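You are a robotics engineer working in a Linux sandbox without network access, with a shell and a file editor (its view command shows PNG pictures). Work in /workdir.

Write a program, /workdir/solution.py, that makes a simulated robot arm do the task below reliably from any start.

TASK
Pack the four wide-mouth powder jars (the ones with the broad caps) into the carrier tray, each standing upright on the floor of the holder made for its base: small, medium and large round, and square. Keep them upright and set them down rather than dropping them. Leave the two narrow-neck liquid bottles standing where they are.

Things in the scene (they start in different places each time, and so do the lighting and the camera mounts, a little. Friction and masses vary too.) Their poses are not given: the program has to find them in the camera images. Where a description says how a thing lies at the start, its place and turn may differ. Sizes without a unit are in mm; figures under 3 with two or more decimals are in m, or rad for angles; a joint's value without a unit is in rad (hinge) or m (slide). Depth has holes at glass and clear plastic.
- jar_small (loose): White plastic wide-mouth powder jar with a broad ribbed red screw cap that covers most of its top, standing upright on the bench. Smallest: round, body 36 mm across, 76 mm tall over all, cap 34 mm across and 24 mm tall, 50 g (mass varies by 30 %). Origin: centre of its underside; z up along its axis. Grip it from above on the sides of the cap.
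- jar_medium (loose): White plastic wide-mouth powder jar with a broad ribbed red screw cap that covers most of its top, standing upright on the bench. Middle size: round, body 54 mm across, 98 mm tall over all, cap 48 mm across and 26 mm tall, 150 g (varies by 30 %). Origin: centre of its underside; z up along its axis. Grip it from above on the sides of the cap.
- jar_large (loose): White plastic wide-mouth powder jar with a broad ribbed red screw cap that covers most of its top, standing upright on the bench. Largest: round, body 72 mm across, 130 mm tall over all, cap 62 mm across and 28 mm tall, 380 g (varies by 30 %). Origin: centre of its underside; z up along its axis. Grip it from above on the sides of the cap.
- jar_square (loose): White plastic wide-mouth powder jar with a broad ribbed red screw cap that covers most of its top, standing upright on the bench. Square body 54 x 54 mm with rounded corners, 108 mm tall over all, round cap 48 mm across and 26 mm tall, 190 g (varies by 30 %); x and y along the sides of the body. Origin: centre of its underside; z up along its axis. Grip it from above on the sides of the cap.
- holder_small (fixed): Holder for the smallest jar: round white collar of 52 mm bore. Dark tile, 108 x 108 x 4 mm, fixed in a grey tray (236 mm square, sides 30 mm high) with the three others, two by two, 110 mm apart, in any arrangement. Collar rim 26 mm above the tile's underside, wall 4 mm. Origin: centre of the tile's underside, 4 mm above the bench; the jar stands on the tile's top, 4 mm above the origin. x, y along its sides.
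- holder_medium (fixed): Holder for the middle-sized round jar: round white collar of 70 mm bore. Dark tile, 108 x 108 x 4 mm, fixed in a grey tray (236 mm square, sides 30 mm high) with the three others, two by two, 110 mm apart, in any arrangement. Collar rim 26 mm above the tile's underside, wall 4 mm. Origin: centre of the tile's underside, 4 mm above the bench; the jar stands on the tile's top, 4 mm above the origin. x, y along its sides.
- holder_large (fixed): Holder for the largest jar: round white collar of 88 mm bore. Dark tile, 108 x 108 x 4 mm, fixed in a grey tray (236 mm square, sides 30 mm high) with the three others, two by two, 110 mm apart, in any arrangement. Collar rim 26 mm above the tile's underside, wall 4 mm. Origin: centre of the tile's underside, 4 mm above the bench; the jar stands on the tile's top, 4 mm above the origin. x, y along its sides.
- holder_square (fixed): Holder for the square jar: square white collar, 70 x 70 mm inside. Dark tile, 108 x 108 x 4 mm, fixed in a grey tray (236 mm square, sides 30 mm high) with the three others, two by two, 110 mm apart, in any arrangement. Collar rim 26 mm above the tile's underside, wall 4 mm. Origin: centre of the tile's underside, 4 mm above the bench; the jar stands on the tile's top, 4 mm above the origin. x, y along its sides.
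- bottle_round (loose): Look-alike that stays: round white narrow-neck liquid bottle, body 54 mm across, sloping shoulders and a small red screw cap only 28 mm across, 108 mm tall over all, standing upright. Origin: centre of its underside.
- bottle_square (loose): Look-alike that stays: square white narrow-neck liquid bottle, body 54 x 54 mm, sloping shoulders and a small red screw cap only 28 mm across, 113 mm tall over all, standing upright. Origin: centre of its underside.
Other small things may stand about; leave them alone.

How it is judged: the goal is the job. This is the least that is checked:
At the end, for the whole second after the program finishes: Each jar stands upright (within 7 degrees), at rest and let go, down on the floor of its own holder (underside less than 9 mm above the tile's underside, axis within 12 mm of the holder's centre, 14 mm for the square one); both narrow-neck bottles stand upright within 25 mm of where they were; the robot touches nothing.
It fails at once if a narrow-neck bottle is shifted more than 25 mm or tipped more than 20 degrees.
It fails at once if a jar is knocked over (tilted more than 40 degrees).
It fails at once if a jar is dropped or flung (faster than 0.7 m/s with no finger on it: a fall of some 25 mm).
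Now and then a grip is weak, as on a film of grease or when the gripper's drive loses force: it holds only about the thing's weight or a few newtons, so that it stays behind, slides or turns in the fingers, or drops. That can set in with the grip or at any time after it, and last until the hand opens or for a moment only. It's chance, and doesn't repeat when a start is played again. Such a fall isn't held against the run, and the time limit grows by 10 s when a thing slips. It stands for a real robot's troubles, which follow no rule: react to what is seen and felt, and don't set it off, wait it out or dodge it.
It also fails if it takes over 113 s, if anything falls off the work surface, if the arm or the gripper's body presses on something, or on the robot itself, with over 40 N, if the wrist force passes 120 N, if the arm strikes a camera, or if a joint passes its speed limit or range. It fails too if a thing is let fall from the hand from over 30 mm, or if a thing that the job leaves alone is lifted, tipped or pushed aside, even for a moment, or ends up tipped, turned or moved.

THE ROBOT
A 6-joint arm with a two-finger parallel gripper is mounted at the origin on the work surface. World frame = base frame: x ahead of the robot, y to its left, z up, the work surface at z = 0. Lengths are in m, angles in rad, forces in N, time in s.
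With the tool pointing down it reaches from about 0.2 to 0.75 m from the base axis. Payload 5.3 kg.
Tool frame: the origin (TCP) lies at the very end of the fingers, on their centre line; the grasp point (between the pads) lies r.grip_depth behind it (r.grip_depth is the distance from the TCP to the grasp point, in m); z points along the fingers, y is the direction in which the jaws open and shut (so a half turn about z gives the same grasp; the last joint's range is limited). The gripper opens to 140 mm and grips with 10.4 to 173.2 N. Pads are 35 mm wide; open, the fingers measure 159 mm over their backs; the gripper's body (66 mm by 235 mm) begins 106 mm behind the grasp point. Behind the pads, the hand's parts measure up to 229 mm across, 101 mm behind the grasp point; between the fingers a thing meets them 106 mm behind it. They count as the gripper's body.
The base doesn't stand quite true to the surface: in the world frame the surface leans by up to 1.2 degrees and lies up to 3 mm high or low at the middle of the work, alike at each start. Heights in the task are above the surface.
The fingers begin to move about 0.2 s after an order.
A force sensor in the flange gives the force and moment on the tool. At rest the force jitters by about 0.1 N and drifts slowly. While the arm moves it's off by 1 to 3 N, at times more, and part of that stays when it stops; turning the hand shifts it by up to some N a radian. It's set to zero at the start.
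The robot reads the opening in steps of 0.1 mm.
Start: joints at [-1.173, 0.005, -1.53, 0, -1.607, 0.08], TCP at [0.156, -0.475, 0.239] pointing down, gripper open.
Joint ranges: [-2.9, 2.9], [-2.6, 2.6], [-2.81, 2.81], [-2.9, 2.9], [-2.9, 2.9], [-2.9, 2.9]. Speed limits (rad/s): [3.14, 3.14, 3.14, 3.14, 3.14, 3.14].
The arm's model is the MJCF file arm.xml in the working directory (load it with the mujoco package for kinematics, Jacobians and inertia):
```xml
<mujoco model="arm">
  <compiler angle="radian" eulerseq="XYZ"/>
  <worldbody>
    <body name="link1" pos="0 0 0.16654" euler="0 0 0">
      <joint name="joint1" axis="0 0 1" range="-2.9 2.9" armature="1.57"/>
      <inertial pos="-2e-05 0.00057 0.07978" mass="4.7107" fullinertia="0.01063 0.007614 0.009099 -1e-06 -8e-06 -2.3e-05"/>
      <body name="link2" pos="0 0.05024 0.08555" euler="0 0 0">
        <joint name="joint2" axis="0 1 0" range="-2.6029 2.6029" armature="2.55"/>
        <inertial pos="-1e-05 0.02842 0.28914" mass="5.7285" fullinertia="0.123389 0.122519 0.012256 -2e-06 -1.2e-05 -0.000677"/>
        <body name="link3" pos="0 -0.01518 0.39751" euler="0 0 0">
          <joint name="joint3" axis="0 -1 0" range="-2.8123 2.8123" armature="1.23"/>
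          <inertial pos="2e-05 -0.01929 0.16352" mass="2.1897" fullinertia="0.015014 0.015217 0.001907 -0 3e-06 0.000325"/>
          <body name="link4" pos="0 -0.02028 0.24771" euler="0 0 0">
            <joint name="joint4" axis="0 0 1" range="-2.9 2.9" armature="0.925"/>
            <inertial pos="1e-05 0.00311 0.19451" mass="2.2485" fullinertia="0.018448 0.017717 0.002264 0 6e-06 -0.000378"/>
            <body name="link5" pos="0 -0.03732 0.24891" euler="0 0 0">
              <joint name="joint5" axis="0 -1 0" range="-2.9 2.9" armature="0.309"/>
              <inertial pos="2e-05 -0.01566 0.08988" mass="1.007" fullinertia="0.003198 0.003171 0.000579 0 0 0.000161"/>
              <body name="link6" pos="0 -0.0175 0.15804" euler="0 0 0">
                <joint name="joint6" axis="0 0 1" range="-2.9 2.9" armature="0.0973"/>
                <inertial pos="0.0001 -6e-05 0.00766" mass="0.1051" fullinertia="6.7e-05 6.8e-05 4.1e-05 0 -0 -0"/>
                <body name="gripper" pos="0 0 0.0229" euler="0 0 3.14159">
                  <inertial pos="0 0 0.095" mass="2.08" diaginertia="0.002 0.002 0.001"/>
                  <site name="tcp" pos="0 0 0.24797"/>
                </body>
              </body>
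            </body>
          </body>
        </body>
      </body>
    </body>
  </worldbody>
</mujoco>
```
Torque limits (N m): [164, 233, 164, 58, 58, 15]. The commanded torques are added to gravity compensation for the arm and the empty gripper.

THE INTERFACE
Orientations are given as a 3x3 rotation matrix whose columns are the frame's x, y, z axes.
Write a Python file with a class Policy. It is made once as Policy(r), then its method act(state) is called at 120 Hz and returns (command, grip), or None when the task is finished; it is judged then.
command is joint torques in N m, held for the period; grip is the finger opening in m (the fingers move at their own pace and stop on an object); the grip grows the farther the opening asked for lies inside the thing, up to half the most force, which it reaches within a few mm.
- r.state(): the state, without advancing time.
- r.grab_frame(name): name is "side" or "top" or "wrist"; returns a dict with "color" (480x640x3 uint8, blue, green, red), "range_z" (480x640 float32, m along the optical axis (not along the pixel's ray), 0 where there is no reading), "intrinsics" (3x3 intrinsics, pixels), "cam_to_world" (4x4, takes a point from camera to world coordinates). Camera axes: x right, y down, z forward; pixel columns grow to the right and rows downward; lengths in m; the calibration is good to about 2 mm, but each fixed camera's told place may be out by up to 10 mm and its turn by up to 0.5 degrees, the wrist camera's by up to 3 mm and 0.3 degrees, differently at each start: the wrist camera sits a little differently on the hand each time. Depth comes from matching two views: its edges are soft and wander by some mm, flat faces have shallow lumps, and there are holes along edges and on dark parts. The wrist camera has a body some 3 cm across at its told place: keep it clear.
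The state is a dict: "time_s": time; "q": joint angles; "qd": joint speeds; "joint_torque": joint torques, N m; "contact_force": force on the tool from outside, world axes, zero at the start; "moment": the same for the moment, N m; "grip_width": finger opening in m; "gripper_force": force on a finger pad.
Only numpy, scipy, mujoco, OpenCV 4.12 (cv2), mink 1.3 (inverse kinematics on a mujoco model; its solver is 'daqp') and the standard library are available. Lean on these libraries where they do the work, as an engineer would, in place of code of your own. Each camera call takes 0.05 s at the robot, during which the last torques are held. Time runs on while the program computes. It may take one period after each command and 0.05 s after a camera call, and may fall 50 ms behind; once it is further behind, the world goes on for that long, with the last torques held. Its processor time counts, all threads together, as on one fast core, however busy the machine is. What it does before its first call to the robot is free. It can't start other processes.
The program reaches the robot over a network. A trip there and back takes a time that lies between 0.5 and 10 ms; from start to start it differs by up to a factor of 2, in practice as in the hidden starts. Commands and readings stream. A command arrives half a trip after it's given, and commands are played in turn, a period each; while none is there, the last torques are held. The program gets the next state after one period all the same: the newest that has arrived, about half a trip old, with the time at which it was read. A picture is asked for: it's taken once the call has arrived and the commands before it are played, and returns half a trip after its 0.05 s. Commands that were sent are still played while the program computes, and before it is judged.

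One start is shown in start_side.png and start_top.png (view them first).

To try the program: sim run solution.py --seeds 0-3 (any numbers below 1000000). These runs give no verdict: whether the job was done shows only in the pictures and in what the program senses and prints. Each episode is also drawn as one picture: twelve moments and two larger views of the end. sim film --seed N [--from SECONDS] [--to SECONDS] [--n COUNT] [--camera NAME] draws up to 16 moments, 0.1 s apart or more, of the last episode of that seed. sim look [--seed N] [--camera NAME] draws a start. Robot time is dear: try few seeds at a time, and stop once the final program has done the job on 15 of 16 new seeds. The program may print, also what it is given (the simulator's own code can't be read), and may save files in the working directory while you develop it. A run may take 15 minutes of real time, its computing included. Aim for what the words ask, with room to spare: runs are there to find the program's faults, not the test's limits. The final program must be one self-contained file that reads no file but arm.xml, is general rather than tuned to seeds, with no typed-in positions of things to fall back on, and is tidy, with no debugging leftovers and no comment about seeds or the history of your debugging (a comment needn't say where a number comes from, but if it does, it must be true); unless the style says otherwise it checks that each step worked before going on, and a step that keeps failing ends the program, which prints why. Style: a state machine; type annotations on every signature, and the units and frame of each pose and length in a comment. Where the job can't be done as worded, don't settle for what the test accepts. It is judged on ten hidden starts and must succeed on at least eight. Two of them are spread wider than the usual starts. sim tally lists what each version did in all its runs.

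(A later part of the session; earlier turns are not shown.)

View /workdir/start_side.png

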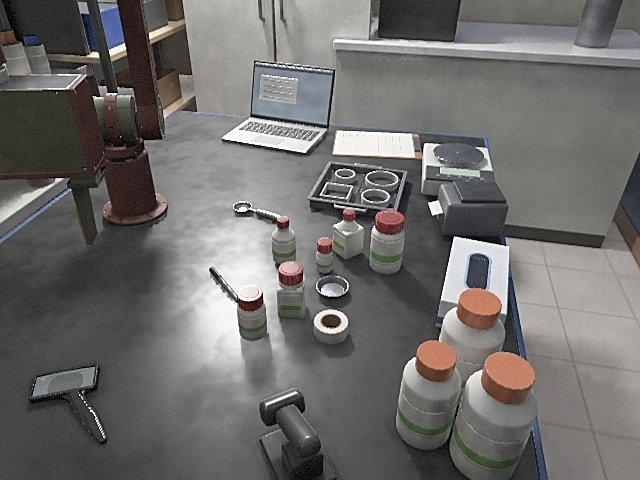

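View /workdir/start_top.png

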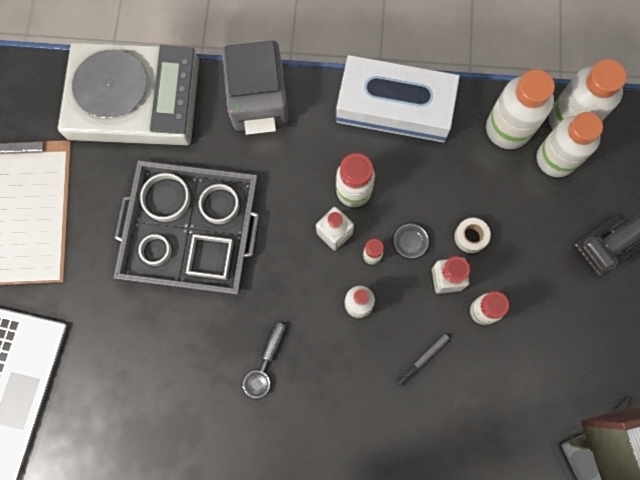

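```bash
cd /workdir; cat > solution.py <<'E'
"""Pack four wide-mouth jars into the holders of a carrier tray.

The top camera gives a rough map. The wrist camera measures the bench, the tray and each jar.
A jar is gripped by its cap, carried low round whatever stands in the way, lowered until the floor
of its holder is felt, let go and inspected. A jar that slips is looked for and picked up again.

Units are m, rad, s and N. A pose is a 4x4 matrix that takes points from its own frame to another.
  world frame: the robot's base frame.
  bench frame: the world frame tilted and raised so that z = 0 is the measured work surface.
               Poses, points and heights are in this frame unless a comment names another.
  tool frame:  origin at the fingertips, z along the fingers, y along the jaws' travel.
  jar frame:   origin at the centre of the underside, z up the axis, x along a side if square.
"""
from __future__ import annotations

import itertools
from collections import Counter
from collections.abc import Callable, Generator, Iterable
from dataclasses import dataclass
from enum import Enum, auto
from typing import Any

import cv2
import mink
import mujoco
import numpy as np
from scipy import ndimage, sparse
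from scipy.interpolate import CubicSpline
from scipy.optimize import least_squares, linear_sum_assignment
from scipy.sparse.csgraph import dijkstra
from scipy.spatial import cKDTree
from scipy.spatial.transform import Rotation

Array = np.ndarray
Frame = dict[str, Any]  # a picture as the robot returns it


# ---------------------------------------------------------------------------------------- the job

@dataclass(frozen=True)
class Kind:
    """A container's catalogue sizes, in m."""
    name: str
    body: float        # across the body
    height: float      # over all
    cap: float         # across the cap
    cap_height: float
    square: bool = False
    bore: float = 0.0  # inside its holder's collar; 0 if it has no holder


JARS = (Kind("small jar", 0.036, 0.076, 0.034, 0.024, bore=0.052),
        Kind("medium jar", 0.054, 0.098, 0.048, 0.026, bore=0.070),
        Kind("large jar", 0.072, 0.130, 0.062, 0.028, bore=0.088),
        Kind("square jar", 0.054, 0.108, 0.048, 0.026, square=True, bore=0.070))
BOTTLES = (Kind("round bottle", 0.054, 0.108, 0.028, 0.020),
           Kind("square bottle", 0.054, 0.113, 0.028, 0.020, square=True))
KINDS = JARS + BOTTLES

FLOOR_Z = 0.008   # m above the bench: the floor of a holder
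RIM_Z = 0.030     # m above the bench: the collars' rims and the tray's sides
WALL = 0.004      # m, thickness of a collar
SLOTS = 0.055 * np.array([[1, 1], [-1, 1], [-1, -1], [1, -1]])  # m, holder centres in the tray

GRID_ORIGIN = np.array([0.0, -0.7])  # m, bench xy of the first cell of every map
GRID_SIZE = np.array([0.9, 1.4])     # m
REACH = (0.22, 0.73)                 # m from the base axis

SURVEY_Z = 0.25        # m, fingertip height for wide views
HOVER_Z = 0.17         # m, fingertip height for close views and empty moves
CARRY_LEVELS = (0.048, 0.075, 0.10, 0.13, 0.16, 0.22)  # m, choices for a carried jar's underside
FULL_OPEN = 0.14       # m
JAW_GAP = 0.010        # m between each open pad and the cap
SQUEEZE = 0.008        # m by which the ordered opening lies inside the cap
TIP_MARGIN = 0.004     # m of cap left below the fingertips
FIRM_GRIP = 30.0       # N on a pad
TOUCH = 6.0            # N upward that mean the jar has landed
BUMP = 15.0            # N upward that stop a faster descent
MAX_TRIES = 5          # failures of one step with one jar before giving up


class Failure(Exception):
    """The job cannot go on; the message says why."""


# --------------------------------------------------------------------------------------- geometry

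DOWN = np.diag([1.0, -1.0, -1.0])  # tool orientation pointing straight down at zero yaw


def wrap(angle: Any, period: float = 2 * np.pi) -> Any:
    """The equivalent angle nearest to zero, in rad."""
    return (angle + period / 2) % period - period / 2


def make_pose(position: Iterable[float], rotation: Array) -> Array:
    pose = np.eye(4)
    pose[:3, :3], pose[:3, 3] = rotation, list(position)
    return pose


def apply(pose: Array, points: Array) -> Array:
    """Take points (..., 3) from the pose's own frame to its parent frame."""
    return points @ pose[:3, :3].T + pose[:3, 3]


def turn(yaw: float) -> Array:
    """Rotation about z by yaw, in rad."""
    c, s = np.cos(yaw), np.sin(yaw)
    return np.array([[c, -s, 0.0], [s, c, 0.0], [0.0, 0.0, 1.0]])


def lean(axis: Array) -> Array:
    """The least rotation that takes z to the given direction."""
    return Rotation.align_vectors([axis], [[0.0, 0.0, 1.0]])[0].as_matrix()


def heading(vector: Array) -> float:
    """Direction of a vector in the xy plane, in rad."""
    return float(np.arctan2(vector[1], vector[0]))


def tilt(pose: Array) -> float:
    """Angle between a jar's axis and the vertical, in rad."""
    return float(np.arccos(np.clip(pose[2, 2], -1.0, 1.0)))


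def at_height(pose: Array, z: float) -> Array:
    """The pose moved straight up or down to height z, in m."""
    return make_pose([*pose[:2, 3], z], pose[:3, :3])


def cap_top(kind: Kind, pose: Array) -> Array:
    """Centre of the cap's top face, in m, in the pose's parent frame."""
    return apply(pose, np.array([0.0, 0.0, kind.height]))


def outline_distance(xy: Array, across: float, square: bool, corner: float = 0.0) -> Array:
    """Signed distance (m, positive outside) from points to a centred circle or rounded square."""
    if not square:
        return np.linalg.norm(xy, axis=-1) - across / 2
    excess = np.abs(xy) - (across / 2 - corner)
    return (np.linalg.norm(np.maximum(excess, 0), axis=-1)
            + np.minimum(excess.max(axis=-1), 0) - corner)


def outer_radius(kind: Kind) -> float:
    """Radius of the circle that encloses the body, in m."""
    return kind.body / 2 * (1.33 if kind.square else 1.0)


def box_points(low: Iterable[float], high: Iterable[float], step: float) -> Array:
    """Points about step apart on the faces of a box; all in m."""
    axes = [np.linspace(a, b, int(np.ceil((b - a) / step)) + 1) for a, b in zip(low, high)]
    grid = np.stack(np.meshgrid(*axes, indexing="ij"), axis=-1)
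    shell = np.ones(grid.shape[:3], bool)
    shell[1:-1, 1:-1, 1:-1] = False
    return grid[shell]


def container_points(kind: Kind) -> Array:
    """Points (m, jar frame) on an envelope of the container, whichever way it is turned."""
    angles = np.linspace(0, 2 * np.pi, 36, endpoint=False)
    shoulder = kind.height - kind.cap_height
    rings = [(outer_radius(kind), z) for z in np.linspace(0, shoulder, 12)]
    rings += [(kind.cap / 2, z) for z in np.linspace(shoulder, kind.height, 4)]
    rings += [(kind.cap / 4, kind.height)]
    return np.vstack([np.c_[r * np.cos(angles), r * np.sin(angles), np.full(len(angles), z)]
                      for r, z in rings])


def hand_points(opening: float) -> Array:
    """Points (m, tool frame) on the fingers, the gripper's body and the wrist camera."""
    finger = box_points((-0.0175, opening / 2, -0.112), (0.0175, opening / 2 + 0.014, 0.0), 0.009)
    body = box_points((-0.033, -0.118, -0.16), (0.033, 0.118, -0.112), 0.024)
    camera = box_points((0.075, 0.0, -0.23), (0.115, 0.04, -0.19), 0.02)
    return np.vstack([finger, finger * [1, -1, 1], body, camera])


def grid_points(cell: float) -> Array:
    """Bench xy (m) of every cell of a map, indexed [x, y]."""
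    axes = [o + cell * np.arange(round(s / cell)) for o, s in zip(GRID_ORIGIN, GRID_SIZE)]
    return np.stack(np.meshgrid(*axes, indexing="ij"), axis=-1)


# ------------------------------------------------------------------------------------- perception

class View:
    """A picture with its pixels placed in the bench frame."""

    def __init__(self, frame: Frame, bench_from_world: Array) -> None:
        self.camera = bench_from_world @ frame["cam_to_world"]  # camera pose
        self.intrinsics = np.asarray(frame["intrinsics"])
        self.depth = cv2.medianBlur(frame["range_z"], 3)        # m along the optical axis
        rows, columns = np.indices(self.depth.shape)
        self.points = self.camera[:3, 3] + self.rays(columns, rows) * self.depth[..., None]
        self.valid = self.depth > 0
        kernel = np.ones((3, 3), np.uint8)
        self.step = cv2.morphologyEx(self.depth, cv2.MORPH_GRADIENT, kernel)  # m of depth jump
        hue, saturation, value = cv2.split(cv2.cvtColor(frame["color"], cv2.COLOR_BGR2HSV))
        self.red = ((hue < 7) | (hue > 168)) & (saturation > 70) & (value > 50)
        self.grey = cv2.cvtColor(frame["color"], cv2.COLOR_BGR2GRAY)

    def rays(self, columns: Array, rows: Array) -> Array:
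        """Directions through pixels, scaled to 1 m of depth."""
        matrix = self.camera[:3, :3] @ np.linalg.inv(self.intrinsics)
        return np.stack([columns, rows, np.ones_like(rows)], axis=-1) @ matrix.T

    def on_plane(self, pixels: Array, plane: Array) -> Array:
        """Where the rays through pixels (column, row) meet z = 0 of a pose: xy in that pose, m."""
        eye = apply(np.linalg.inv(plane), self.camera[:3, 3])
        rays = self.rays(pixels[:, 0], pixels[:, 1]) @ plane[:3, :3]
        return (eye - rays * eye[2] / rays[:, 2:])[:, :2]

    def plan(self, z: float, cell: float) -> Array:
        """The grey picture as a map [x, y], true for things at height z; both lengths in m."""
        xy = grid_points(cell)
        points = np.dstack([xy, np.full(xy.shape[:2], z)])
        pixels = apply(np.linalg.inv(self.camera), points) @ self.intrinsics.T
        pixels = (pixels[..., :2] / pixels[..., 2:]).astype(np.float32)
        return cv2.remap(self.grey, pixels, None, cv2.INTER_LINEAR, borderMode=cv2.BORDER_REPLICATE)


def fit_plane(points: Array, tolerance: float) -> tuple[Array, Array]:
    """The largest near-level plane: its pose (origin among its points) and which points lie on it."""
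    design = np.c_[points[:, :2], np.ones(len(points))]
    rng = np.random.default_rng(0)
    triples = rng.integers(len(points), size=(150, 3))
    planes = (np.linalg.pinv(design[triples]) @ points[triples, 2:])[..., 0]
    sample = rng.integers(len(points), size=1500)
    votes = (np.abs(planes @ design[sample].T - points[sample, 2]) < tolerance).sum(axis=1)
    plane = planes[votes.argmax()]
    for _ in range(4):
        inliers = np.abs(design @ plane - points[:, 2]) < tolerance
        plane = np.linalg.lstsq(design[inliers], points[inliers, 2], rcond=None)[0]
    return make_pose(points[inliers].mean(axis=0), lean(np.array([*-plane[:2], 1.0]))), inliers


def fit_bench(frames: Iterable[Frame], tolerance: float) -> Array:
    """The pose of the bench frame in the world frame; tolerance is the depth noise, in m."""
    points = np.vstack([View(frame, np.eye(4)).points[::6, ::6].reshape(-1, 3) for frame in frames])
    points = points[(np.abs(points[:, 2]) < 0.04) & (np.hypot(*points[:, :2].T) < REACH[1])]
    if len(points) < 500:
        raise Failure("the bench is not in view")
    plane, _ = fit_plane(points, tolerance)
    plane[:3, 3] = [0.0, 0.0, plane[:3, 3] @ plane[:3, 2] / plane[2, 2]]
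    return plane


@dataclass
class Cap:
    """A red cap's top face."""
    centre: Array    # m
    normal: Array    # unit vector
    diameter: float  # m

    def mismatch(self, kind: Kind) -> float:
        """How far the height and size are from those of a kind standing on the bench, in m."""
        return float(np.hypot(self.centre[2] - kind.height, self.diameter - kind.cap))


def red_blobs(view: View, ceiling: float) -> list[Array]:
    """Masks of the red patches below the ceiling height (m), split where the depth jumps."""
    heights = view.points[..., 2]
    red = view.red & (~view.valid | ((heights < ceiling) & (heights > -0.01)))
    core = cv2.morphologyEx((red & view.valid & (view.step < 0.012)).astype(np.uint8),
                            cv2.MORPH_OPEN, np.ones((3, 3), np.uint8))
    count, labels, stats, _ = cv2.connectedComponentsWithStats(core)
    blobs = []
    for label in np.flatnonzero(stats[:count, cv2.CC_STAT_AREA] >= 30):
        if label:
            grown = cv2.dilate((labels == label).astype(np.uint8), np.ones((9, 9), np.uint8))
            blobs.append((grown > 0) & red & ((labels == label) | (labels == 0)))
    return blobs


def measure_cap(view: View, blob: Array, level: bool) -> Cap | None:
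    """Fit a disc to a red patch. If level, its face is taken to be parallel to the bench."""
    inner = cv2.erode(blob.astype(np.uint8), np.ones((5, 5), np.uint8)) > 0
    points = view.points[inner & view.valid]
    if len(points) < 20:
        return None
    if level:
        top = points[points[:, 2] > np.percentile(points[:, 2], 80) - 0.005]
        face = make_pose(np.median(top, axis=0), np.eye(3))
    else:
        face, _ = fit_plane(points, 0.001)
    contours, _ = cv2.findContours(blob.astype(np.uint8), cv2.RETR_EXTERNAL, cv2.CHAIN_APPROX_NONE)
    outline = view.on_plane(cv2.convexHull(np.vstack(contours))[:, 0], face)
    outline = resample(np.vstack([outline, outline[:1]]), 0.001)
    # Towards the camera the outline is that of the cap's side wall, not of its top face.
    eye = apply(np.linalg.inv(face), view.camera[:3, 3])[:2]
    outline = outline[outline @ eye < 0.25 * np.linalg.norm(outline, axis=1) * np.linalg.norm(eye)]

    def misfit(circle: Array) -> Array:
        return np.linalg.norm(outline - circle[:2], axis=1) - circle[2]

    start = [0.0, 0.0, np.median(np.linalg.norm(outline, axis=1))]
    x, y, radius = least_squares(misfit, start, loss="cauchy", f_scale=0.001, max_nfev=20).x
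    return Cap(apply(face, np.array([x, y, 0.0])), face[:3, 2], 2 * radius)


def resample(line: Array, step: float) -> Array:
    """Evenly spaced points, about step (m) apart, along a polyline."""
    run = np.r_[0.0, np.cumsum(np.linalg.norm(np.diff(line, axis=0), axis=1))]
    stations = np.linspace(0, run[-1], int(run[-1] / step) + 2)
    return np.stack([np.interp(stations, run, column) for column in line.T], axis=1)


def standing_caps(view: View) -> list[Cap]:
    """The caps that could belong to a container standing within reach."""
    caps = [measure_cap(view, blob, level=True) for blob in red_blobs(view, 0.15)]
    return [cap for cap in caps if cap is not None and np.hypot(*cap.centre[:2]) < REACH[1] + 0.1
            and min(cap.mismatch(kind) for kind in KINDS) < 0.016]


def standing_pose(cap: Cap) -> Array:
    """Pose of the container that stands on the bench under a cap."""
    return make_pose([*cap.centre[:2], 0.0], np.eye(3))


def find_containers(view: View) -> dict[Kind, Array]:
    """Name the six containers by the height and size of their caps and return their poses."""
    caps = standing_caps(view)
    if len(caps) < len(KINDS):
        return {}
    rows, columns = linear_sum_assignment([[c.mismatch(k) ** 2 for c in caps] for k in KINDS])
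    return {KINDS[row]: standing_pose(caps[column]) for row, column in zip(rows, columns)}


def square_turn(view: View, kind: Kind, pose: Array) -> Array:
    """The jar's pose turned about its axis so that x and y lie along the sides of its body."""
    local = apply(np.linalg.inv(pose), view.points[view.valid & (view.step < 0.01) & ~view.red])
    shoulder = kind.height - kind.cap_height
    radius = np.hypot(local[:, 0], local[:, 1])
    local = local[(radius < outer_radius(kind) + 0.004) & (radius > kind.cap / 2)
                  & (local[:, 2] > RIM_Z + 0.004) & (local[:, 2] < shoulder - 0.008)]
    yaws = np.radians(np.arange(-45.0, 45.0))
    gaps = [outline_distance((local @ turn(yaw))[:, :2], kind.body, True, 0.006) for yaw in yaws]
    best = np.argmin([np.minimum(np.abs(gap), 0.004).sum() for gap in gaps])
    return pose @ make_pose([0, 0, 0], turn(yaws[best]))


def measure_jar(view: View, kind: Kind, expected: Array, within: float) -> Array | None:
    """Pose of a roughly upright jar whose cap is within a distance (m) of where it is expected."""
    top = cap_top(kind, expected)
    for blob in red_blobs(view, top[2] + 0.04):
        if np.linalg.norm(np.median(view.points[blob], axis=0) - top) > within + kind.cap / 2:
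            continue
        cap = measure_cap(view, blob, level=False)
        if (cap is None or abs(cap.diameter - kind.cap) > 0.005
                or np.linalg.norm(cap.centre - top) > within):
            continue
        axis = cap.normal if cap.normal[2] < np.cos(np.radians(4)) else np.array([0.0, 0.0, 1.0])
        pose = make_pose(cap.centre - kind.height * axis, lean(axis))
        return square_turn(view, kind, pose) if kind.square else pose
    return None


@dataclass
class Tray:
    centre: Array           # m, bench xy
    yaw: float              # rad
    slots: tuple[int, ...]  # for each of JARS, its row of SLOTS

    def seat(self, kind: Kind) -> Array:
        """Pose of a jar standing in the middle of its holder."""
        offset = turn(self.yaw)[:2, :2] @ SLOTS[self.slots[JARS.index(kind)]]
        return make_pose([*(self.centre + offset), FLOOR_Z], turn(self.yaw))


def find_tray(view: View) -> Tray | None:
    """Search a picture for the four white collars, two by two in any order and at any turn."""
    cell, half = 0.002, 28  # m per map cell; cells from a template's centre to its edge
    plan = cv2.GaussianBlur(view.plan(RIM_Z, cell), (0, 0), 0.7)
    plan = cv2.copyMakeBorder(plan, half, half, half, half, cv2.BORDER_REPLICATE)
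    patch = cell * np.moveaxis(np.mgrid[-half:half + 1, -half:half + 1], 0, -1)

    def response(kind: Kind, yaw: float) -> Array:
        gap = outline_distance(patch @ turn(yaw)[:2, :2], kind.bore + WALL, kind.square)
        ring = (255 * np.exp(-0.5 * (gap / 0.0025) ** 2)).astype(np.uint8)
        return cv2.matchTemplate(plan, ring, cv2.TM_CCOEFF_NORMED)

    rounds = {kind: response(kind, 0.0) for kind in JARS if not kind.square}
    best_score, best = 0.0, None
    for yaw in np.radians(np.arange(-45.0, 45.0, 3.0)):
        shifts = -np.rint(SLOTS @ turn(yaw)[:2, :2].T / cell).astype(int)
        maps = [response(kind, yaw) if kind.square else rounds[kind] for kind in JARS]
        moved = [[np.roll(each, shift, axis=(0, 1)) for shift in shifts] for each in maps]
        for slots in itertools.permutations(range(len(JARS))):
            total = sum(options[slot] for options, slot in zip(moved, slots))
            _, score, _, (column, row) = cv2.minMaxLoc(total)
            if score > best_score:
                best_score, best = score, Tray(GRID_ORIGIN + cell * np.array([row, column]), yaw, slots)
    return best if best_score > 0.3 * len(JARS) else None


def refine_tray(view: View, tray: Tray) -> Tray | None:
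    """Fit the collars' rims to a close view; None unless all four are where they should be."""
    points = view.points[view.valid & (np.abs(view.points[..., 2] - RIM_Z) < 0.005)]
    xy = points[np.linalg.norm(points[:, :2] - tray.centre, axis=1) < 0.16, :2]

    def gaps(placing: Array, rim: Array) -> Array:
        local = (rim - placing[:2]) @ turn(placing[2])[:2, :2]
        return np.array([outline_distance(local - SLOTS[slot], kind.bore + WALL, kind.square)
                         for kind, slot in zip(JARS, tray.slots)])

    def misfit(placing: Array, rim: Array) -> Array:
        return gaps(placing, rim).min(axis=0)

    offsets = np.linspace(-0.024, 0.024, 13)  # m: the rough map may be this far out
    starts = [np.array([*(tray.centre + d), tray.yaw]) for d in itertools.product(offsets, offsets)]
    placing = starts[np.argmax([(np.abs(misfit(s, xy[::8])) < WALL).sum() for s in starts])]
    for band in (0.007, 0.005):  # m either side of a rim's middle line
        rim = xy[np.abs(misfit(placing, xy)) < band]
        if len(rim) < 200:
            return None
        placing = least_squares(misfit, placing, args=(rim,), loss="soft_l1", f_scale=0.002,
                                x_scale=[1, 1, 10], max_nfev=20).x
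    if (np.abs(gaps(placing, xy)) < WALL).sum(axis=1).min() < 100:
        return None
    return Tray(placing[:2], float(placing[2]), tray.slots)


def fit_shift(source: Array, target: Array) -> Array:
    """The turn about z and the shift (a pose) that best take points xy (m) to their targets."""
    source, target = (np.c_[xy, np.zeros(len(xy))] for xy in (source, target))
    rotation = Rotation.align_vectors(target - target.mean(axis=0), source - source.mean(axis=0))[0]
    return make_pose(target.mean(axis=0) - rotation.apply(source.mean(axis=0)), rotation.as_matrix())


def find_clutter(view: View, containers: Iterable[Array]) -> Array:
    """Points (m) on everything that rises from the bench, bar the containers and the raised arm."""
    points = view.points[view.valid & (view.step < 0.02)]
    points = points[(points[:, 2] > 0.009) & (points[:, 2] < 0.22)]
    for pose in containers:
        near = np.linalg.norm(points[:, :2] - pose[:2, 3], axis=1) < 0.055
        points = points[~(near & (points[:, 2] > RIM_Z))]
    return points


# --------------------------------------------------------------------------------- route planning

class Router:
    """Finds level routes for a held jar that go round tall things and keep off low ones."""
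    CELL = 0.005    # m
    MARGIN = 0.012  # m wanted beside the jar and the hand
    HEADROOM = 0.010  # m wanted under them

    def __init__(self, obstacles: Array) -> None:
        self.xy = grid_points(self.CELL)
        self.heights = np.zeros(self.xy.shape[:2])  # m
        cells = self.cell(obstacles[:, :2])
        inside = ((cells >= 0) & (cells < self.heights.shape)).all(axis=1)
        np.maximum.at(self.heights, tuple(cells[inside].T), obstacles[inside, 2])
        radius = np.linalg.norm(self.xy, axis=-1)
        self.reachable = (radius > REACH[0]) & (radius < REACH[1] + 0.02)

    def cell(self, xy: Array) -> Array:
        return np.rint((xy - GRID_ORIGIN) / self.CELL).astype(int)

    def distance(self, z: float) -> Array:
        """Map of the distance to the nearest thing taller than z; both in m."""
        free = (self.heights <= z).astype(np.uint8)
        return self.CELL * cv2.distanceTransform(free, cv2.DIST_L2, cv2.DIST_MASK_PRECISE)

    def lowest(self, kind: Kind, start: Array, goal: Array) -> tuple[float, Array, Array]:
        """The lowest passable carrying level (m) with its maps of free cells and clearance (m)."""
        ends = tuple(self.cell(np.array([start, goal])).T)
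        tips = kind.height - kind.cap_height  # m above the jar's underside
        parts = ((0.0, outer_radius(kind)), (tips, np.hypot(kind.cap / 2 + 0.014, 0.0175)),
                 (tips + 0.112, 0.123))       # m, height and radius of jar, fingers, gripper's body
        for level in CARRY_LEVELS:
            clearance = np.min([self.distance(level + z - self.HEADROOM) - r for z, r in parts], 0)
            margin = np.clip(clearance[ends].min(), self.MARGIN / 2, self.MARGIN)
            free = self.reachable & (clearance >= margin)
            first, last = ndimage.label(free)[0][ends]
            if first and first == last:
                return level, free, clearance
        raise Failure(f"there is no clear way to the {kind.name}'s holder")

    def route(self, kind: Kind, start: Array, goal: Array) -> tuple[float, Array]:
        """The carrying level (m) and a smooth line of xy points (m) from start to goal."""
        level, free, clearance = self.lowest(kind, start, goal)
        cost = (1 + 8 * np.clip(1 - clearance / 0.035, 0, 1) ** 2
                + 2 * (self.distance(0.0) < outer_radius(kind))
                + 6 * (self.distance(0.05) < outer_radius(kind) + self.MARGIN)).ravel()
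        nodes = np.arange(free.size).reshape(free.shape)
        tails, heads, weights = [], [], []
        for move in ((1, 0), (0, 1), (1, 1), (1, -1), (2, 1), (1, 2), (2, -1), (1, -2)):
            both = free & np.roll(free, move, axis=(0, 1))
            tails.append(nodes[both])
            heads.append(np.roll(nodes, move, axis=(0, 1))[both])
            weights.append(np.hypot(*move) * (cost[tails[-1]] + cost[heads[-1]]))
        graph = sparse.csr_matrix((np.hstack(weights), (np.hstack(tails), np.hstack(heads))),
                                  shape=(free.size, free.size))
        _, onward = dijkstra(graph, directed=False, indices=nodes[tuple(self.cell(goal))],
                             return_predecessors=True)
        chain = [nodes[tuple(self.cell(start))]]
        while onward[chain[-1]] >= 0:
            chain.append(onward[chain[-1]])
        line = resample(np.vstack([start, self.xy.reshape(-1, 2)[chain[1:-1]], goal]), self.CELL)
        padded = np.pad(line, ((12, 12), (0, 0)), mode="reflect", reflect_type="odd")
        return level, resample(ndimage.gaussian_filter1d(padded, 3.0, axis=0)[12:-12], 0.01)


# ---------------------------------------------------------------------------------------- the arm

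class Arm:
    """Kinematics and a computed-torque servo with friction feed-forward. World frame throughout."""
    PERIOD = 1 / 120                                           # s
    TORQUE_LIMIT = np.array([164, 233, 164, 58, 58, 15.0])     # N m
    VISCOUS = np.array([4.1, 8.0, 3.1, 1.5, 1.5, 0.5])         # N m s / rad
    COULOMB = np.array([8.0, 16.4, 10.8, 4.1, 4.1, 0.75])      # N m
    STIFFNESS, DAMPING = 800.0, 40.0                           # 1 / s^2, 1 / s

    def __init__(self) -> None:
        self.model = mujoco.MjModel.from_xml_path("arm.xml")
        self.model.opt.gravity[:] = 0  # the robot compensates gravity itself
        self.model.jnt_range[:] += [0.1, -0.1]  # rad kept clear of the stops
        self.data = mujoco.MjData(self.model)
        self.configuration = mink.Configuration(self.model)
        self.task = mink.FrameTask("tcp", "site", position_cost=1.0, orientation_cost=0.5)
        self.limits = [mink.ConfigurationLimit(self.model)]
        self.friction = 0.9 * self.COULOMB  # N m, adapted while moving
        self.q, self.qd, self.qdd = np.zeros(6), np.zeros(6), np.zeros(6)  # the reference
        self.resting = True

    def forward(self, q: Array) -> Array:
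        """Tool pose at joint angles q."""
        self.configuration.update(q)
        return self.configuration.get_transform_frame_to_world("tcp", "site").as_matrix()

    def inverse(self, pose: Array, q: Array) -> Array | None:
        """Joint angles near q that give the tool pose, or None if there are none."""
        self.configuration.update(q)
        self.task.set_target(mink.SE3.from_matrix(pose))
        for _ in range(25):
            if np.abs(self.task.compute_error(self.configuration)).max() < 5e-5:
                return self.configuration.q
            step = mink.solve_ik(self.configuration, [self.task], 1.0, "daqp", 1e-6,
                                 limits=self.limits)
            self.configuration.integrate_inplace(step / max(1.0, np.abs(step).max() / 0.5), 1.0)
        return None

    def torque(self, q: Array, qd: Array) -> Array:
        """Joint torques (N m) that follow the reference, given the measured joints."""
        error = self.q - q
        self.data.qpos[:], self.data.qvel[:] = q, self.qd
        self.data.qacc[:] = self.qdd + self.STIFFNESS * error + self.DAMPING * (self.qd - qd)
        mujoco.mj_inverse(self.model, self.data)
        torque = self.data.qfrc_inverse.copy()
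        if not self.resting:
            moving = np.abs(self.qd) > 0.03
            feedback = torque - self.inertial_torque()
            self.friction += 1.5 * self.PERIOD * moving * np.sign(self.qd) * feedback
            self.friction = np.clip(self.friction, 0.4 * self.COULOMB, 1.8 * self.COULOMB)
            direction = np.clip((self.qd + 0.02 * self.qdd + 8 * error) / 0.004, -1, 1)
            torque += 0.95 * self.friction * direction + self.VISCOUS * self.qd
        return np.clip(torque, -0.8 * self.TORQUE_LIMIT, 0.8 * self.TORQUE_LIMIT)

    def inertial_torque(self) -> Array:
        """The torques (N m) that the reference motion needs without friction."""
        self.data.qacc[:] = self.qdd
        mujoco.mj_inverse(self.model, self.data)
        return self.data.qfrc_inverse


def tool_angles(pose: Array) -> Array:
    """Yaw, pitch and roll (rad) away from pointing down, with the yaw as the wrist can reach it."""
    angles = Rotation.from_matrix(pose[:3, :3] @ DOWN).as_euler("ZYX")
    bearing = heading(pose[:2, 3])
    angles[0] = bearing + wrap(angles[0] - bearing)
    return angles


def sweep(start: Array, end: Array, line: Array | None = None) -> list[Array]:
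    """Tool poses that turn evenly from start to end along a line of points (m), straight if None."""
    first, last = tool_angles(start), tool_angles(end)
    if line is None:
        line = np.array([start[:3, 3], end[:3, 3]])
        count = max(np.linalg.norm(line[1] - line[0]) / 0.03, np.abs(last - first).max() / 0.2)
    else:
        count = max(len(line) - 3, np.abs(last - first).max() / 0.2)
    shares = np.linspace(0, 1, int(count) + 3)
    positions = CubicSpline(np.linspace(0, 1, len(line)), line)(shares)
    rotations = Rotation.from_euler("ZYX", first + np.outer(shares, last - first)).as_matrix()
    return [make_pose(p, rotation @ DOWN) for p, rotation in zip(positions, rotations)]


# ------------------------------------------------------------------------------ the state machine

class State(Enum):
    SURVEY = auto()
    CALIBRATE = auto()
    CHOOSE = auto()
    LOCATE = auto()
    GRASP = auto()
    CARRY = auto()
    LOWER = auto()
    RELEASE = auto()
    INSPECT = auto()
    RECOVER = auto()
    REVIEW = auto()
    DONE = auto()


Step = Generator[None, None, State]   # yields once per control period, returns the next state
Action = Generator[None, None, Any]   # part of a step


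class Policy:
    def __init__(self, r: Any) -> None:
        self.robot = r
        self.arm = Arm()
        self.sensed = r.state()
        self.arm.q = np.array(self.sensed["q"])
        self.grip = FULL_OPEN                    # m, ordered opening
        self.bench = np.eye(4)                   # bench pose in the world frame
        self.camera_error = np.zeros(3)          # m, tool frame: told minus true wrist camera place
        self.top_view: View | None = None
        self.tray: Tray | None = None
        self.clutter = np.empty((0, 3))          # m, points on things other than the containers
        self.poses: dict[Kind, Array] = {}       # last known pose of each container
        self.packed: set[Kind] = set()
        self.jar = JARS[0]                       # the jar being worked on
        self.held = np.eye(4)                    # its pose in the tool frame while gripped
        self.failures: Counter[tuple[State, Kind]] = Counter()
        self.state = State.SURVEY
        self.machine = self.run()

    def act(self, state: dict[str, Any]) -> tuple[Array, float] | None:
        self.sensed = state
        try:
            next(self.machine)
        except StopIteration:
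            return None
        return self.arm.torque(np.asarray(state["q"]), np.asarray(state["qd"])), self.grip

    def run(self) -> Action:
        steps: dict[State, Callable[[], Step]] = {
            State.SURVEY: self.survey, State.CALIBRATE: self.calibrate, State.CHOOSE: self.choose,
            State.LOCATE: self.locate, State.GRASP: self.grasp, State.CARRY: self.carry,
            State.LOWER: self.lower, State.RELEASE: self.release, State.INSPECT: self.inspect,
            State.RECOVER: self.recover, State.REVIEW: self.review}
        try:
            while self.state is not State.DONE:
                self.state = yield from steps[self.state]()
            print(f"{self.now:.1f} s: all four jars stand in their holders")
        except Failure as failure:
            print(f"{self.now:.1f} s: gave up in {self.state.name}: {failure}")

    def retry(self, reason: str, then: State) -> State:
        """Count a failure of the present step and name the state that deals with it."""
        self.failures[self.state, self.jar] += 1
        if self.failures[self.state, self.jar] >= MAX_TRIES:
            raise Failure(f"{reason} ({MAX_TRIES} failures)")
        print(f"{self.now:.1f} s: {self.state.name}: {reason}")
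        return then

    # ---- states

    def survey(self) -> Step:
        """Find the containers and the tray, roughly, from above."""
        yield from self.wait(0.05)
        frame = self.robot.grab_frame("top")
        self.bench = fit_bench([frame], 0.004)
        self.top_view = View(frame, np.linalg.inv(self.bench))
        self.poses, self.tray = find_containers(self.top_view), find_tray(self.top_view)
        if not self.poses:
            return self.retry("fewer than six red caps are in view", State.SURVEY)
        if self.tray is None:
            return self.retry("the tray is not in view", State.SURVEY)
        return State.CALIBRATE

    def calibrate(self) -> Step:
        """Measure bench and tray with the wrist camera, and bring the rough map into line.

        The tray is seen twice, half a turn apart, so the camera's mounting error shows and cancels.
        """
        middle = np.mean([pose[:2, 3] for pose in self.poses.values()], axis=0)
        frames, tools = [], []
        for xy, z, side in ((middle, SURVEY_Z + 0.07, 1), (self.tray.centre, SURVEY_Z, 1),
                            (self.tray.centre, SURVEY_Z, -1)):
            yield from self.move(self.viewpoint(xy, z, heading(xy) - side * np.pi / 2))
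            frames.append((yield from self.snap()))
            tools.append(self.tool())
        self.bench = fit_bench(frames, 0.002)
        views = [View(frame, np.linalg.inv(self.bench)) for frame in frames]
        one, other = (refine_tray(view, self.tray) for view in views[1:])
        if one is None or other is None or np.linalg.norm(one.centre - other.centre) > 0.02:
            return self.retry("the collars don't match in the close views", State.CALIBRATE)
        error = np.array([*(one.centre - other.centre) / 2, 0.0]) @ tools[1][:3, :3]
        self.camera_error += error
        tray = Tray((one.centre + other.centre) / 2, (one.yaw + other.yaw) / 2, one.slots)

        rough = np.array([pose[:2, 3] for pose in self.poses.values()])
        pairs = [(self.tray.centre + d, tray.centre + d) for d in SLOTS]
        for cap in standing_caps(views[0]):
            seen = (cap.centre - tools[0][:3, :3] @ error)[:2]
            gaps = np.linalg.norm(rough + tray.centre - self.tray.centre - seen, axis=1)
            if gaps.min() < 0.015:
                pairs.append((rough[gaps.argmin()], seen))
        shift = fit_shift(*np.array(pairs).transpose(1, 0, 2))
        self.clutter = apply(shift, find_clutter(self.top_view, self.poses.values()))
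        self.poses = {kind: shift @ pose for kind, pose in self.poses.items()}
        self.tray = tray
        return State.CHOOSE

    def choose(self) -> Step:
        """Take next the jar that can be carried lowest; among equals, fill the far holders first."""
        yield
        waiting = [kind for kind in JARS if kind not in self.packed]
        if not waiting:
            return State.REVIEW
        middle = np.mean([self.poses[kind][:2, 3] for kind in waiting], axis=0)

        def rank(kind: Kind) -> tuple[float, float]:
            seat = self.tray.seat(kind)[:2, 3]
            level = Router(self.obstacles(kind)).lowest(kind, self.poses[kind][:2, 3], seat)[0]
            return level, -float(np.linalg.norm(seat - middle))

        self.jar = min(waiting, key=rank)
        return State.LOCATE

    def locate(self) -> Step:
        """Measure the jar from straight above."""
        self.grip = self.opening()
        yield from self.travel(self.best_grasp())
        view = yield from self.look()
        self.update_neighbours(view)
        pose = measure_jar(view, self.jar, self.poses[self.jar], 0.025)
        if pose is None:
            return self.retry(f"the {self.jar.name} isn't where it was expected", State.RECOVER)
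        self.poses[self.jar] = pose
        return State.GRASP

    def grasp(self) -> Step:
        """Come down round the cap and close on it."""
        self.grip = self.opening()
        target = self.best_grasp()
        yield from self.travel(target)
        if not (yield from self.move(target, speed=0.12, stop=self.force_guard(BUMP))):
            return self.retry(f"the hand met something above the {self.jar.name}", State.RECOVER)
        self.grip = self.jar.cap - SQUEEZE
        yield from self.wait(1.0, until=self.gripping)
        yield from self.wait(0.15)
        if not self.gripping():
            return self.retry(f"no firm grip on the {self.jar.name}", State.RECOVER)
        self.held = np.linalg.inv(self.tool()) @ self.poses[self.jar]
        return State.CARRY

    def carry(self) -> Step:
        """Lift the jar, check that it came along, and take it to above its holder."""
        start = self.tool() @ self.held
        seat = self.tray.seat(self.jar)
        level, line = Router(self.obstacles(self.jar)).route(self.jar, start[:2, 3], seat[:2, 3])
        lifted = at_height(start, level) @ np.linalg.inv(self.held)
        if not ((yield from self.move(lifted, speed=0.08, stop=self.slipping))
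                and (yield from self.check_held())):
            return self.retry(f"the {self.jar.name} slipped on lifting", State.RECOVER)
        start, end = self.tool(), at_height(self.best_seat(), level) @ np.linalg.inv(self.held)
        line = np.c_[line, np.zeros(len(line))]
        line += np.linspace(start[:3, 3] - line[0], end[:3, 3] - line[-1], len(line))
        if not ((yield from self.follow(sweep(start, end, line), 0.16, self.slipping))
                and (yield from self.check_held())):
            return self.retry(f"the {self.jar.name} slipped on the way", State.RECOVER)
        return State.LOWER

    def lower(self) -> Step:
        """Lower the jar into its collar until the floor is felt."""
        seat, tool_in_jar = self.best_seat(), np.linalg.inv(self.held)
        above = at_height(seat, CARRY_LEVELS[0]) @ tool_in_jar
        if np.abs(above - self.tool()).max() > 0.001:
            yield from self.move(above, speed=0.1, stop=self.slipping)
        near = at_height(seat, FLOOR_Z + 0.005) @ tool_in_jar
        if (yield from self.move(near, speed=0.05, stop=self.force_guard(BUMP, or_slip=True))):
            beyond = at_height(seat, FLOOR_Z - 0.004) @ tool_in_jar
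            yield from self.move(beyond, speed=0.011, stop=self.force_guard(TOUCH, or_slip=True))
        if not (yield from self.check_held()):
            return self.retry(f"the {self.jar.name} slipped on lowering", State.RECOVER)
        if self.poses[self.jar][2, 3] > FLOOR_Z + 0.004:
            yield from self.move(at_height(self.tool(), above[2, 3]), speed=0.05)
            yield from self.check_held()
            return self.retry(f"the {self.jar.name} stopped short of the floor", State.LOWER)
        return State.RELEASE

    def release(self) -> Step:
        """Let go and rise clear."""
        yield from self.let_go()
        return State.INSPECT

    def inspect(self) -> Step:
        """Check that the jar stands in its holder."""
        view = yield from self.look()
        if not self.is_seated(view, self.jar):
            return self.retry(f"the {self.jar.name} isn't seated", State.RECOVER)
        self.packed.add(self.jar)
        return State.CHOOSE

    def recover(self) -> Step:
        """Free the hand and find the jar again."""
        yield from self.let_go()
        view = yield from self.look()
        if self.is_seated(view, self.jar):
            return State.INSPECT
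        pose = measure_jar(view, self.jar, at_height(self.poses[self.jar], 0.0), 0.08)
        if pose is None:
            raise Failure(f"the {self.jar.name} is lost")
        self.poses[self.jar] = pose
        return State.LOCATE

    def review(self) -> Step:
        """Check all four holders once more in one picture."""
        self.grip = FULL_OPEN
        yaw = tool_angles(self.tool())[0]
        yield from self.move(self.viewpoint(self.tray.centre, SURVEY_Z + 0.1, yaw))
        view = yield from self.look()
        for kind in JARS:
            if not self.is_seated(view, kind):
                self.jar = kind
                self.packed.discard(kind)
                return self.retry(f"the {kind.name} isn't seated", State.LOCATE)
        return State.DONE

    # ---- sensing

    @property
    def now(self) -> float:
        return float(self.sensed["time_s"])

    def tool(self) -> Array:
        """The measured tool pose."""
        return np.linalg.inv(self.bench) @ self.arm.forward(np.asarray(self.sensed["q"]))

    def snap(self) -> Action:
        """Take a wrist picture (a Frame), corrected for the camera's mounting error."""
        yield from self.wait(0.03)
        frame = dict(self.robot.grab_frame("wrist"))
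        error = self.arm.forward(np.asarray(self.sensed["q"]))[:3, :3] @ self.camera_error
        frame["cam_to_world"] = make_pose(-error, np.eye(3)) @ frame["cam_to_world"]
        return frame

    def look(self) -> Action:
        """Take a wrist picture and return it as a View."""
        return View((yield from self.snap()), np.linalg.inv(self.bench))

    def gripping(self) -> bool:
        return (self.sensed["gripper_force"] > FIRM_GRIP
                and abs(self.sensed["grip_width"] - self.jar.cap) < 0.005)

    def slipping(self) -> bool:
        return not self.gripping()

    def force_guard(self, limit: float, or_slip: bool = False) -> Callable[[], bool]:
        """A test for an upward force on the tool more than limit (N) above the present one."""
        rest = self.sensed["contact_force"][2]

        def tripped() -> bool:
            return self.sensed["contact_force"][2] - rest > limit or (or_slip and self.slipping())

        return tripped

    def check_held(self) -> Action:
        """Measure the jar in the hand; returns whether it is held."""
        view = yield from self.look()
        pose = measure_jar(view, self.jar, self.tool() @ self.held, 0.02)
        if pose is None or self.slipping():
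            return False
        self.poses[self.jar], self.held = pose, np.linalg.inv(self.tool()) @ pose
        return True

    def is_seated(self, view: View, kind: Kind) -> bool:
        """Whether the jar is seen upright on the floor of its holder; notes its pose if seen."""
        seat = self.tray.seat(kind)
        pose = measure_jar(view, kind, seat, 0.03)
        if pose is None:
            return False
        self.poses[kind] = pose
        offset = cap_top(kind, pose) - cap_top(kind, seat)
        return bool(np.hypot(*offset[:2]) < 0.011 and abs(offset[2]) < 0.005
                    and tilt(pose) < np.radians(6))

    def update_neighbours(self, view: View) -> None:
        """Correct the places of the standing containers that a close view shows."""
        for cap in standing_caps(view):
            for kind, pose in self.poses.items():
                if np.linalg.norm(cap.centre - cap_top(kind, pose)) < 0.012 and cap.mismatch(kind) < 0.004:
                    self.poses[kind] = standing_pose(cap)

    # ---- planning

    def obstacles(self, leave_out: Kind | None) -> Array:
        """Points (m) on everything known, bar one container."""
        return np.vstack([self.clutter] + [apply(pose, container_points(kind))
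                                           for kind, pose in self.poses.items() if kind != leave_out])

    def opening(self) -> float:
        """The finger opening (m) for going round the present jar's cap."""
        return self.jar.cap + 2 * JAW_GAP

    def viewpoint(self, xy: Array, z: float, yaw: float) -> Array:
        """Tool pose at height z (m) that shows the point xy (m) clear of the fingers."""
        return make_pose(np.array([*xy, z]) - 0.05 * turn(yaw)[:, 0], turn(yaw) @ DOWN)

    def roomiest(self, tools: list[Array]) -> Array:
        """The tool pose that leaves the open hand most room, or if several do, needs least turning."""
        obstacles = self.obstacles(self.jar)
        tree = cKDTree(obstacles[np.linalg.norm(obstacles[:, :2] - tools[0][:2, 3], axis=1) < 0.3])
        hand, yaw_now = hand_points(self.opening()), tool_angles(self.tool())[0]
        options = []
        for tool in tools:
            yaw = tool_angles(tool)[0]
            room = min(tree.query(apply(tool, hand), distance_upper_bound=0.025)[0].min(), 0.025)
            if abs(yaw - heading(tool[:2, 3])) < 2.5 and room > 0.004:
                options.append((room - 0.003 * abs(yaw - yaw_now), tool))
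        if not options:
            raise Failure(f"there is no room for the fingers round the {self.jar.name}")
        return options[np.argmax([score for score, _ in options])][1]

    def best_grasp(self) -> Array:
        """Tool pose with the pads on the sides of the cap."""
        depth = self.jar.height - self.jar.cap_height + TIP_MARGIN
        pose = self.poses[self.jar]
        yaw = tool_angles(self.tool())[0] - heading(pose[:3, 0])
        return self.roomiest([pose @ make_pose([0, 0, depth], turn(yaw + extra) @ DOWN)
                              for extra in np.linspace(0, 2 * np.pi, 24, endpoint=False)])

    def best_seat(self) -> Array:
        """Pose of the held jar in its holder, turned as suits the hand."""
        seat, tool_in_jar = self.tray.seat(self.jar), np.linalg.inv(self.held)
        if self.jar.square:
            yaws = np.arange(4) * np.pi / 2
        else:
            yaws = heading((self.tool() @ self.held)[:3, 0]) - self.tray.yaw + np.arange(24) * np.pi / 12
        tools = [seat @ make_pose([0, 0, 0], turn(yaw)) @ tool_in_jar for yaw in yaws]
        return self.roomiest(tools) @ self.held

    # ---- moving

    def wait(self, duration: float, until: Callable[[], bool] | None = None) -> Action:
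        """Let up to duration (s) pass."""
        yield
        end = self.now + duration
        while self.now < end and not (until and until()):
            yield

    def let_go(self) -> Action:
        """Open the fingers and rise to the hovering height."""
        self.grip = self.opening()

        def opened() -> bool:
            return self.sensed["grip_width"] > self.grip - 0.002

        yield from self.wait(2.0, until=opened)
        if not opened():
            raise Failure("the fingers don't open")
        tool = self.tool()
        yield from self.move(at_height(tool, max(tool[2, 3], HOVER_Z)), speed=0.15)

    def travel(self, target: Array) -> Action:
        """Take the empty hand, over everything on the way, to above a tool pose."""
        tool, obstacles = self.tool(), self.obstacles(None)
        track = cKDTree(resample(np.array([tool[:2, 3], target[:2, 3]]), 0.02))
        tall = obstacles[obstacles[:, 2] > HOVER_Z - 0.025]
        near = tall[track.query(tall[:, :2])[0] < 0.075]
        z = near[:, 2].max() + 0.025 if len(near) else HOVER_Z
        if tool[2, 3] < z - 0.005:
            yield from self.move(at_height(tool, z))
        if np.abs(at_height(target, z) - self.tool()).max() > 0.004:
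            yield from self.move(at_height(target, z))

    def move(self, target: Array, speed: float = 0.3,
             stop: Callable[[], bool] | None = None) -> Action:
        """Go straight to a tool pose; see follow."""
        start = np.linalg.inv(self.bench) @ self.arm.forward(self.arm.q)
        return (yield from self.follow(sweep(start, target), speed, stop))

    def follow(self, tools: list[Array], speed: float, stop: Callable[[], bool] | None) -> Action:
        """Run through tool poses at a mean speed (m/s); returns False if the stop test cut it short."""
        arm, joints = self.arm, [self.arm.q]
        for tool in tools[1:]:
            joints.append(arm.inverse(self.bench @ tool, joints[-1]))
            if joints[-1] is None:
                raise Failure(f"the tool can't reach {tool[:3, 3].round(3)}")
        path = CubicSpline(np.linspace(0, 1, len(joints)), joints)
        length = np.linalg.norm(np.diff([tool[:3, 3] for tool in tools], axis=0), axis=1).sum()
        swing = np.abs(path(np.linspace(0, 1, 50), 1)).max()  # rad
        duration = max(length / speed, swing / 1.2, 2.0 * np.sqrt(length), 0.7 * np.sqrt(swing), 0.3)
        yield from self.wait(0.02)
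        arm.resting = False
        began, share, rate, stopped = self.now, 0.0, 0.0, False
        while self.now - began < duration and not (stopped := bool(stop and stop())):
            u = (self.now - began) / duration  # minimum-jerk time law
            share = u ** 3 * (10 - 15 * u + 6 * u * u)
            rate = 30 * (u * (1 - u)) ** 2 / duration
            gain = 60 * u * (1 - u) * (1 - 2 * u) / duration ** 2
            arm.q, arm.qd = path(share), path(share, 1) * rate
            arm.qdd = path(share, 2) * rate ** 2 + path(share, 1) * gain
            yield
        if stopped:
            yield from self.brake()
        else:
            arm.q, arm.qd, arm.qdd = joints[-1], np.zeros(6), np.zeros(6)
            yield from self.wait(0.05)
        arm.resting = True
        yield
        return not stopped

    def brake(self) -> Action:
        """Bring the arm to rest as soon as is smooth, and hold it where it stops."""
        arm = self.arm
        periods = int(np.abs(arm.qd).max() / 6.0 / arm.PERIOD) + 1  # at up to 6 rad / s^2
        arm.qdd = -arm.qd / (periods * arm.PERIOD)
        for _ in range(periods):
            arm.qd = arm.qd + arm.qdd * arm.PERIOD
            arm.q = arm.q + arm.qd * arm.PERIOD
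            yield
        arm.q, arm.qd, arm.qdd = np.array(self.sensed["q"]), np.zeros(6), np.zeros(6)
E
cat > dev/ctl.py <<'E'
import sys;sys.path.insert(0,'.')
import numpy as np,mujoco,solution as S,time
from collections import deque
np.set_printoptions(precision=2,suppress=True,linewidth=160)
def trial(fs,delay,**kw):
    m=mujoco.MjModel.from_xml_path('arm.xml');m.opt.gravity[:]=0;m.opt.timestep=1/960
    m.dof_frictionloss[:]=S.Arm.COULOMB*fs;m.dof_damping[:]=S.Arm.VISCOUS*fs;m.dof_solimp[:,:2]=.999;m.dof_solref[:,0]=.004
    d=mujoco.MjData(m);d.qpos[:]=[-1.173,.005,-1.53,0,-1.607,.08]
    st=lambda:dict(time_s=d.time,q=d.qpos.copy(),qd=d.qvel+np.random.randn(6)*7e-4)
    class R: state=staticmethod(st)
    p=S.Policy(R);p.bench=S.make_pose([0,0,0],S.lean(np.array([.012,.015,1])))
    for k,v in kw.items(): setattr(p.arm,k,v)
    out=[];E=[]
    def g():
        for pos,yaw,sp in [((.45,-.1,.3),-1.5,.3),((.45,.25,.25),2,.3),((.5,-.2,.17),0,.3),((.5,-.2,.06),0,.12),((.5,-.2,.11),0,.08),((.4,.3,.11),.5,.16),((.402,.301,.11),.5,.16),((.402,.301,.07),.5,.05),((.402,.301,.061),.5,.011)]:
            E.clear();yield from p.move(S.make_pose(pos,S.turn(yaw)@S.DOWN),sp);out.append((max(E),E[-1]))
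    p.machine=g();buf=deque([np.zeros(6)]*delay);T=[]
    while (c:=p.act(st())) is not None:
        E.append(1e3*np.linalg.norm(p.arm.forward(d.qpos.copy())[:3,3]-p.arm.forward(p.arm.q)[:3,3]));T.append(c[0])
        for i in range(8): buf.append(c[0]);d.qfrc_applied[:]=buf.popleft();mujoco.mj_step(m,d)
    print(fs,delay,kw,np.array(out).T[0],np.array(out).T[1],np.abs(np.diff(T,axis=0)).mean(0)[[1,4]],p.arm.friction/S.Arm.COULOMB)
for fs in (.7,1,1.3):
    for dl in (2,10,18): trial(fs,dl)
E
python dev/ctl.py
cat > dev/per.py <<'E'
import sys;sys.path.insert(0,'.')
import numpy as np,solution as S,time,pickle,glob
np.set_printoptions(precision=4,suppress=True,linewidth=160)
fr,log=pickle.load(open(glob.glob('dev/probe_*.pkl')[0],'rb'))
def T(f,*a):
    t=time.process_time();r=f(*a);print('   ',f.__name__,round(time.process_time()-t,3));return r
B=T(S.fit_bench,[fr[0]],.004);print(B);v=T(S.View,fr[0],np.linalg.inv(B))
for c in T(S.standing_caps,v):print(c)
P=S.find_containers(v);tr=T(S.find_tray,v);print(tr)
B=S.fit_bench(fr[3:8],.002);print(B)
for i in (3,4,5):
    w=S.View(fr[i],np.linalg.inv(B))
    for c in T(S.standing_caps,w):print(c)
    for k in S.JARS:
        p=S.measure_jar(w,k,P[k],.025)
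        if p is not None:print(k.name,p[:3,3],p[:3,2],np.degrees(S.heading(p[:3,0])))
for i in (6,7,11,12): print(T(S.refine_tray,S.View(fr[i],np.linalg.inv(B)),tr))
cl=S.find_clutter(v,P.values());print(cl.shape)
for k in S.JARS:
    ob=np.vstack([cl]+[S.apply(p,S.container_points(j)) for j,p in P.items() if j!=k])
    l,line=T(S.Router(ob).route,k,P[k][:2,3],tr.seat(k)[:2,3]);print(l,len(line))
E
python dev/per.py
```

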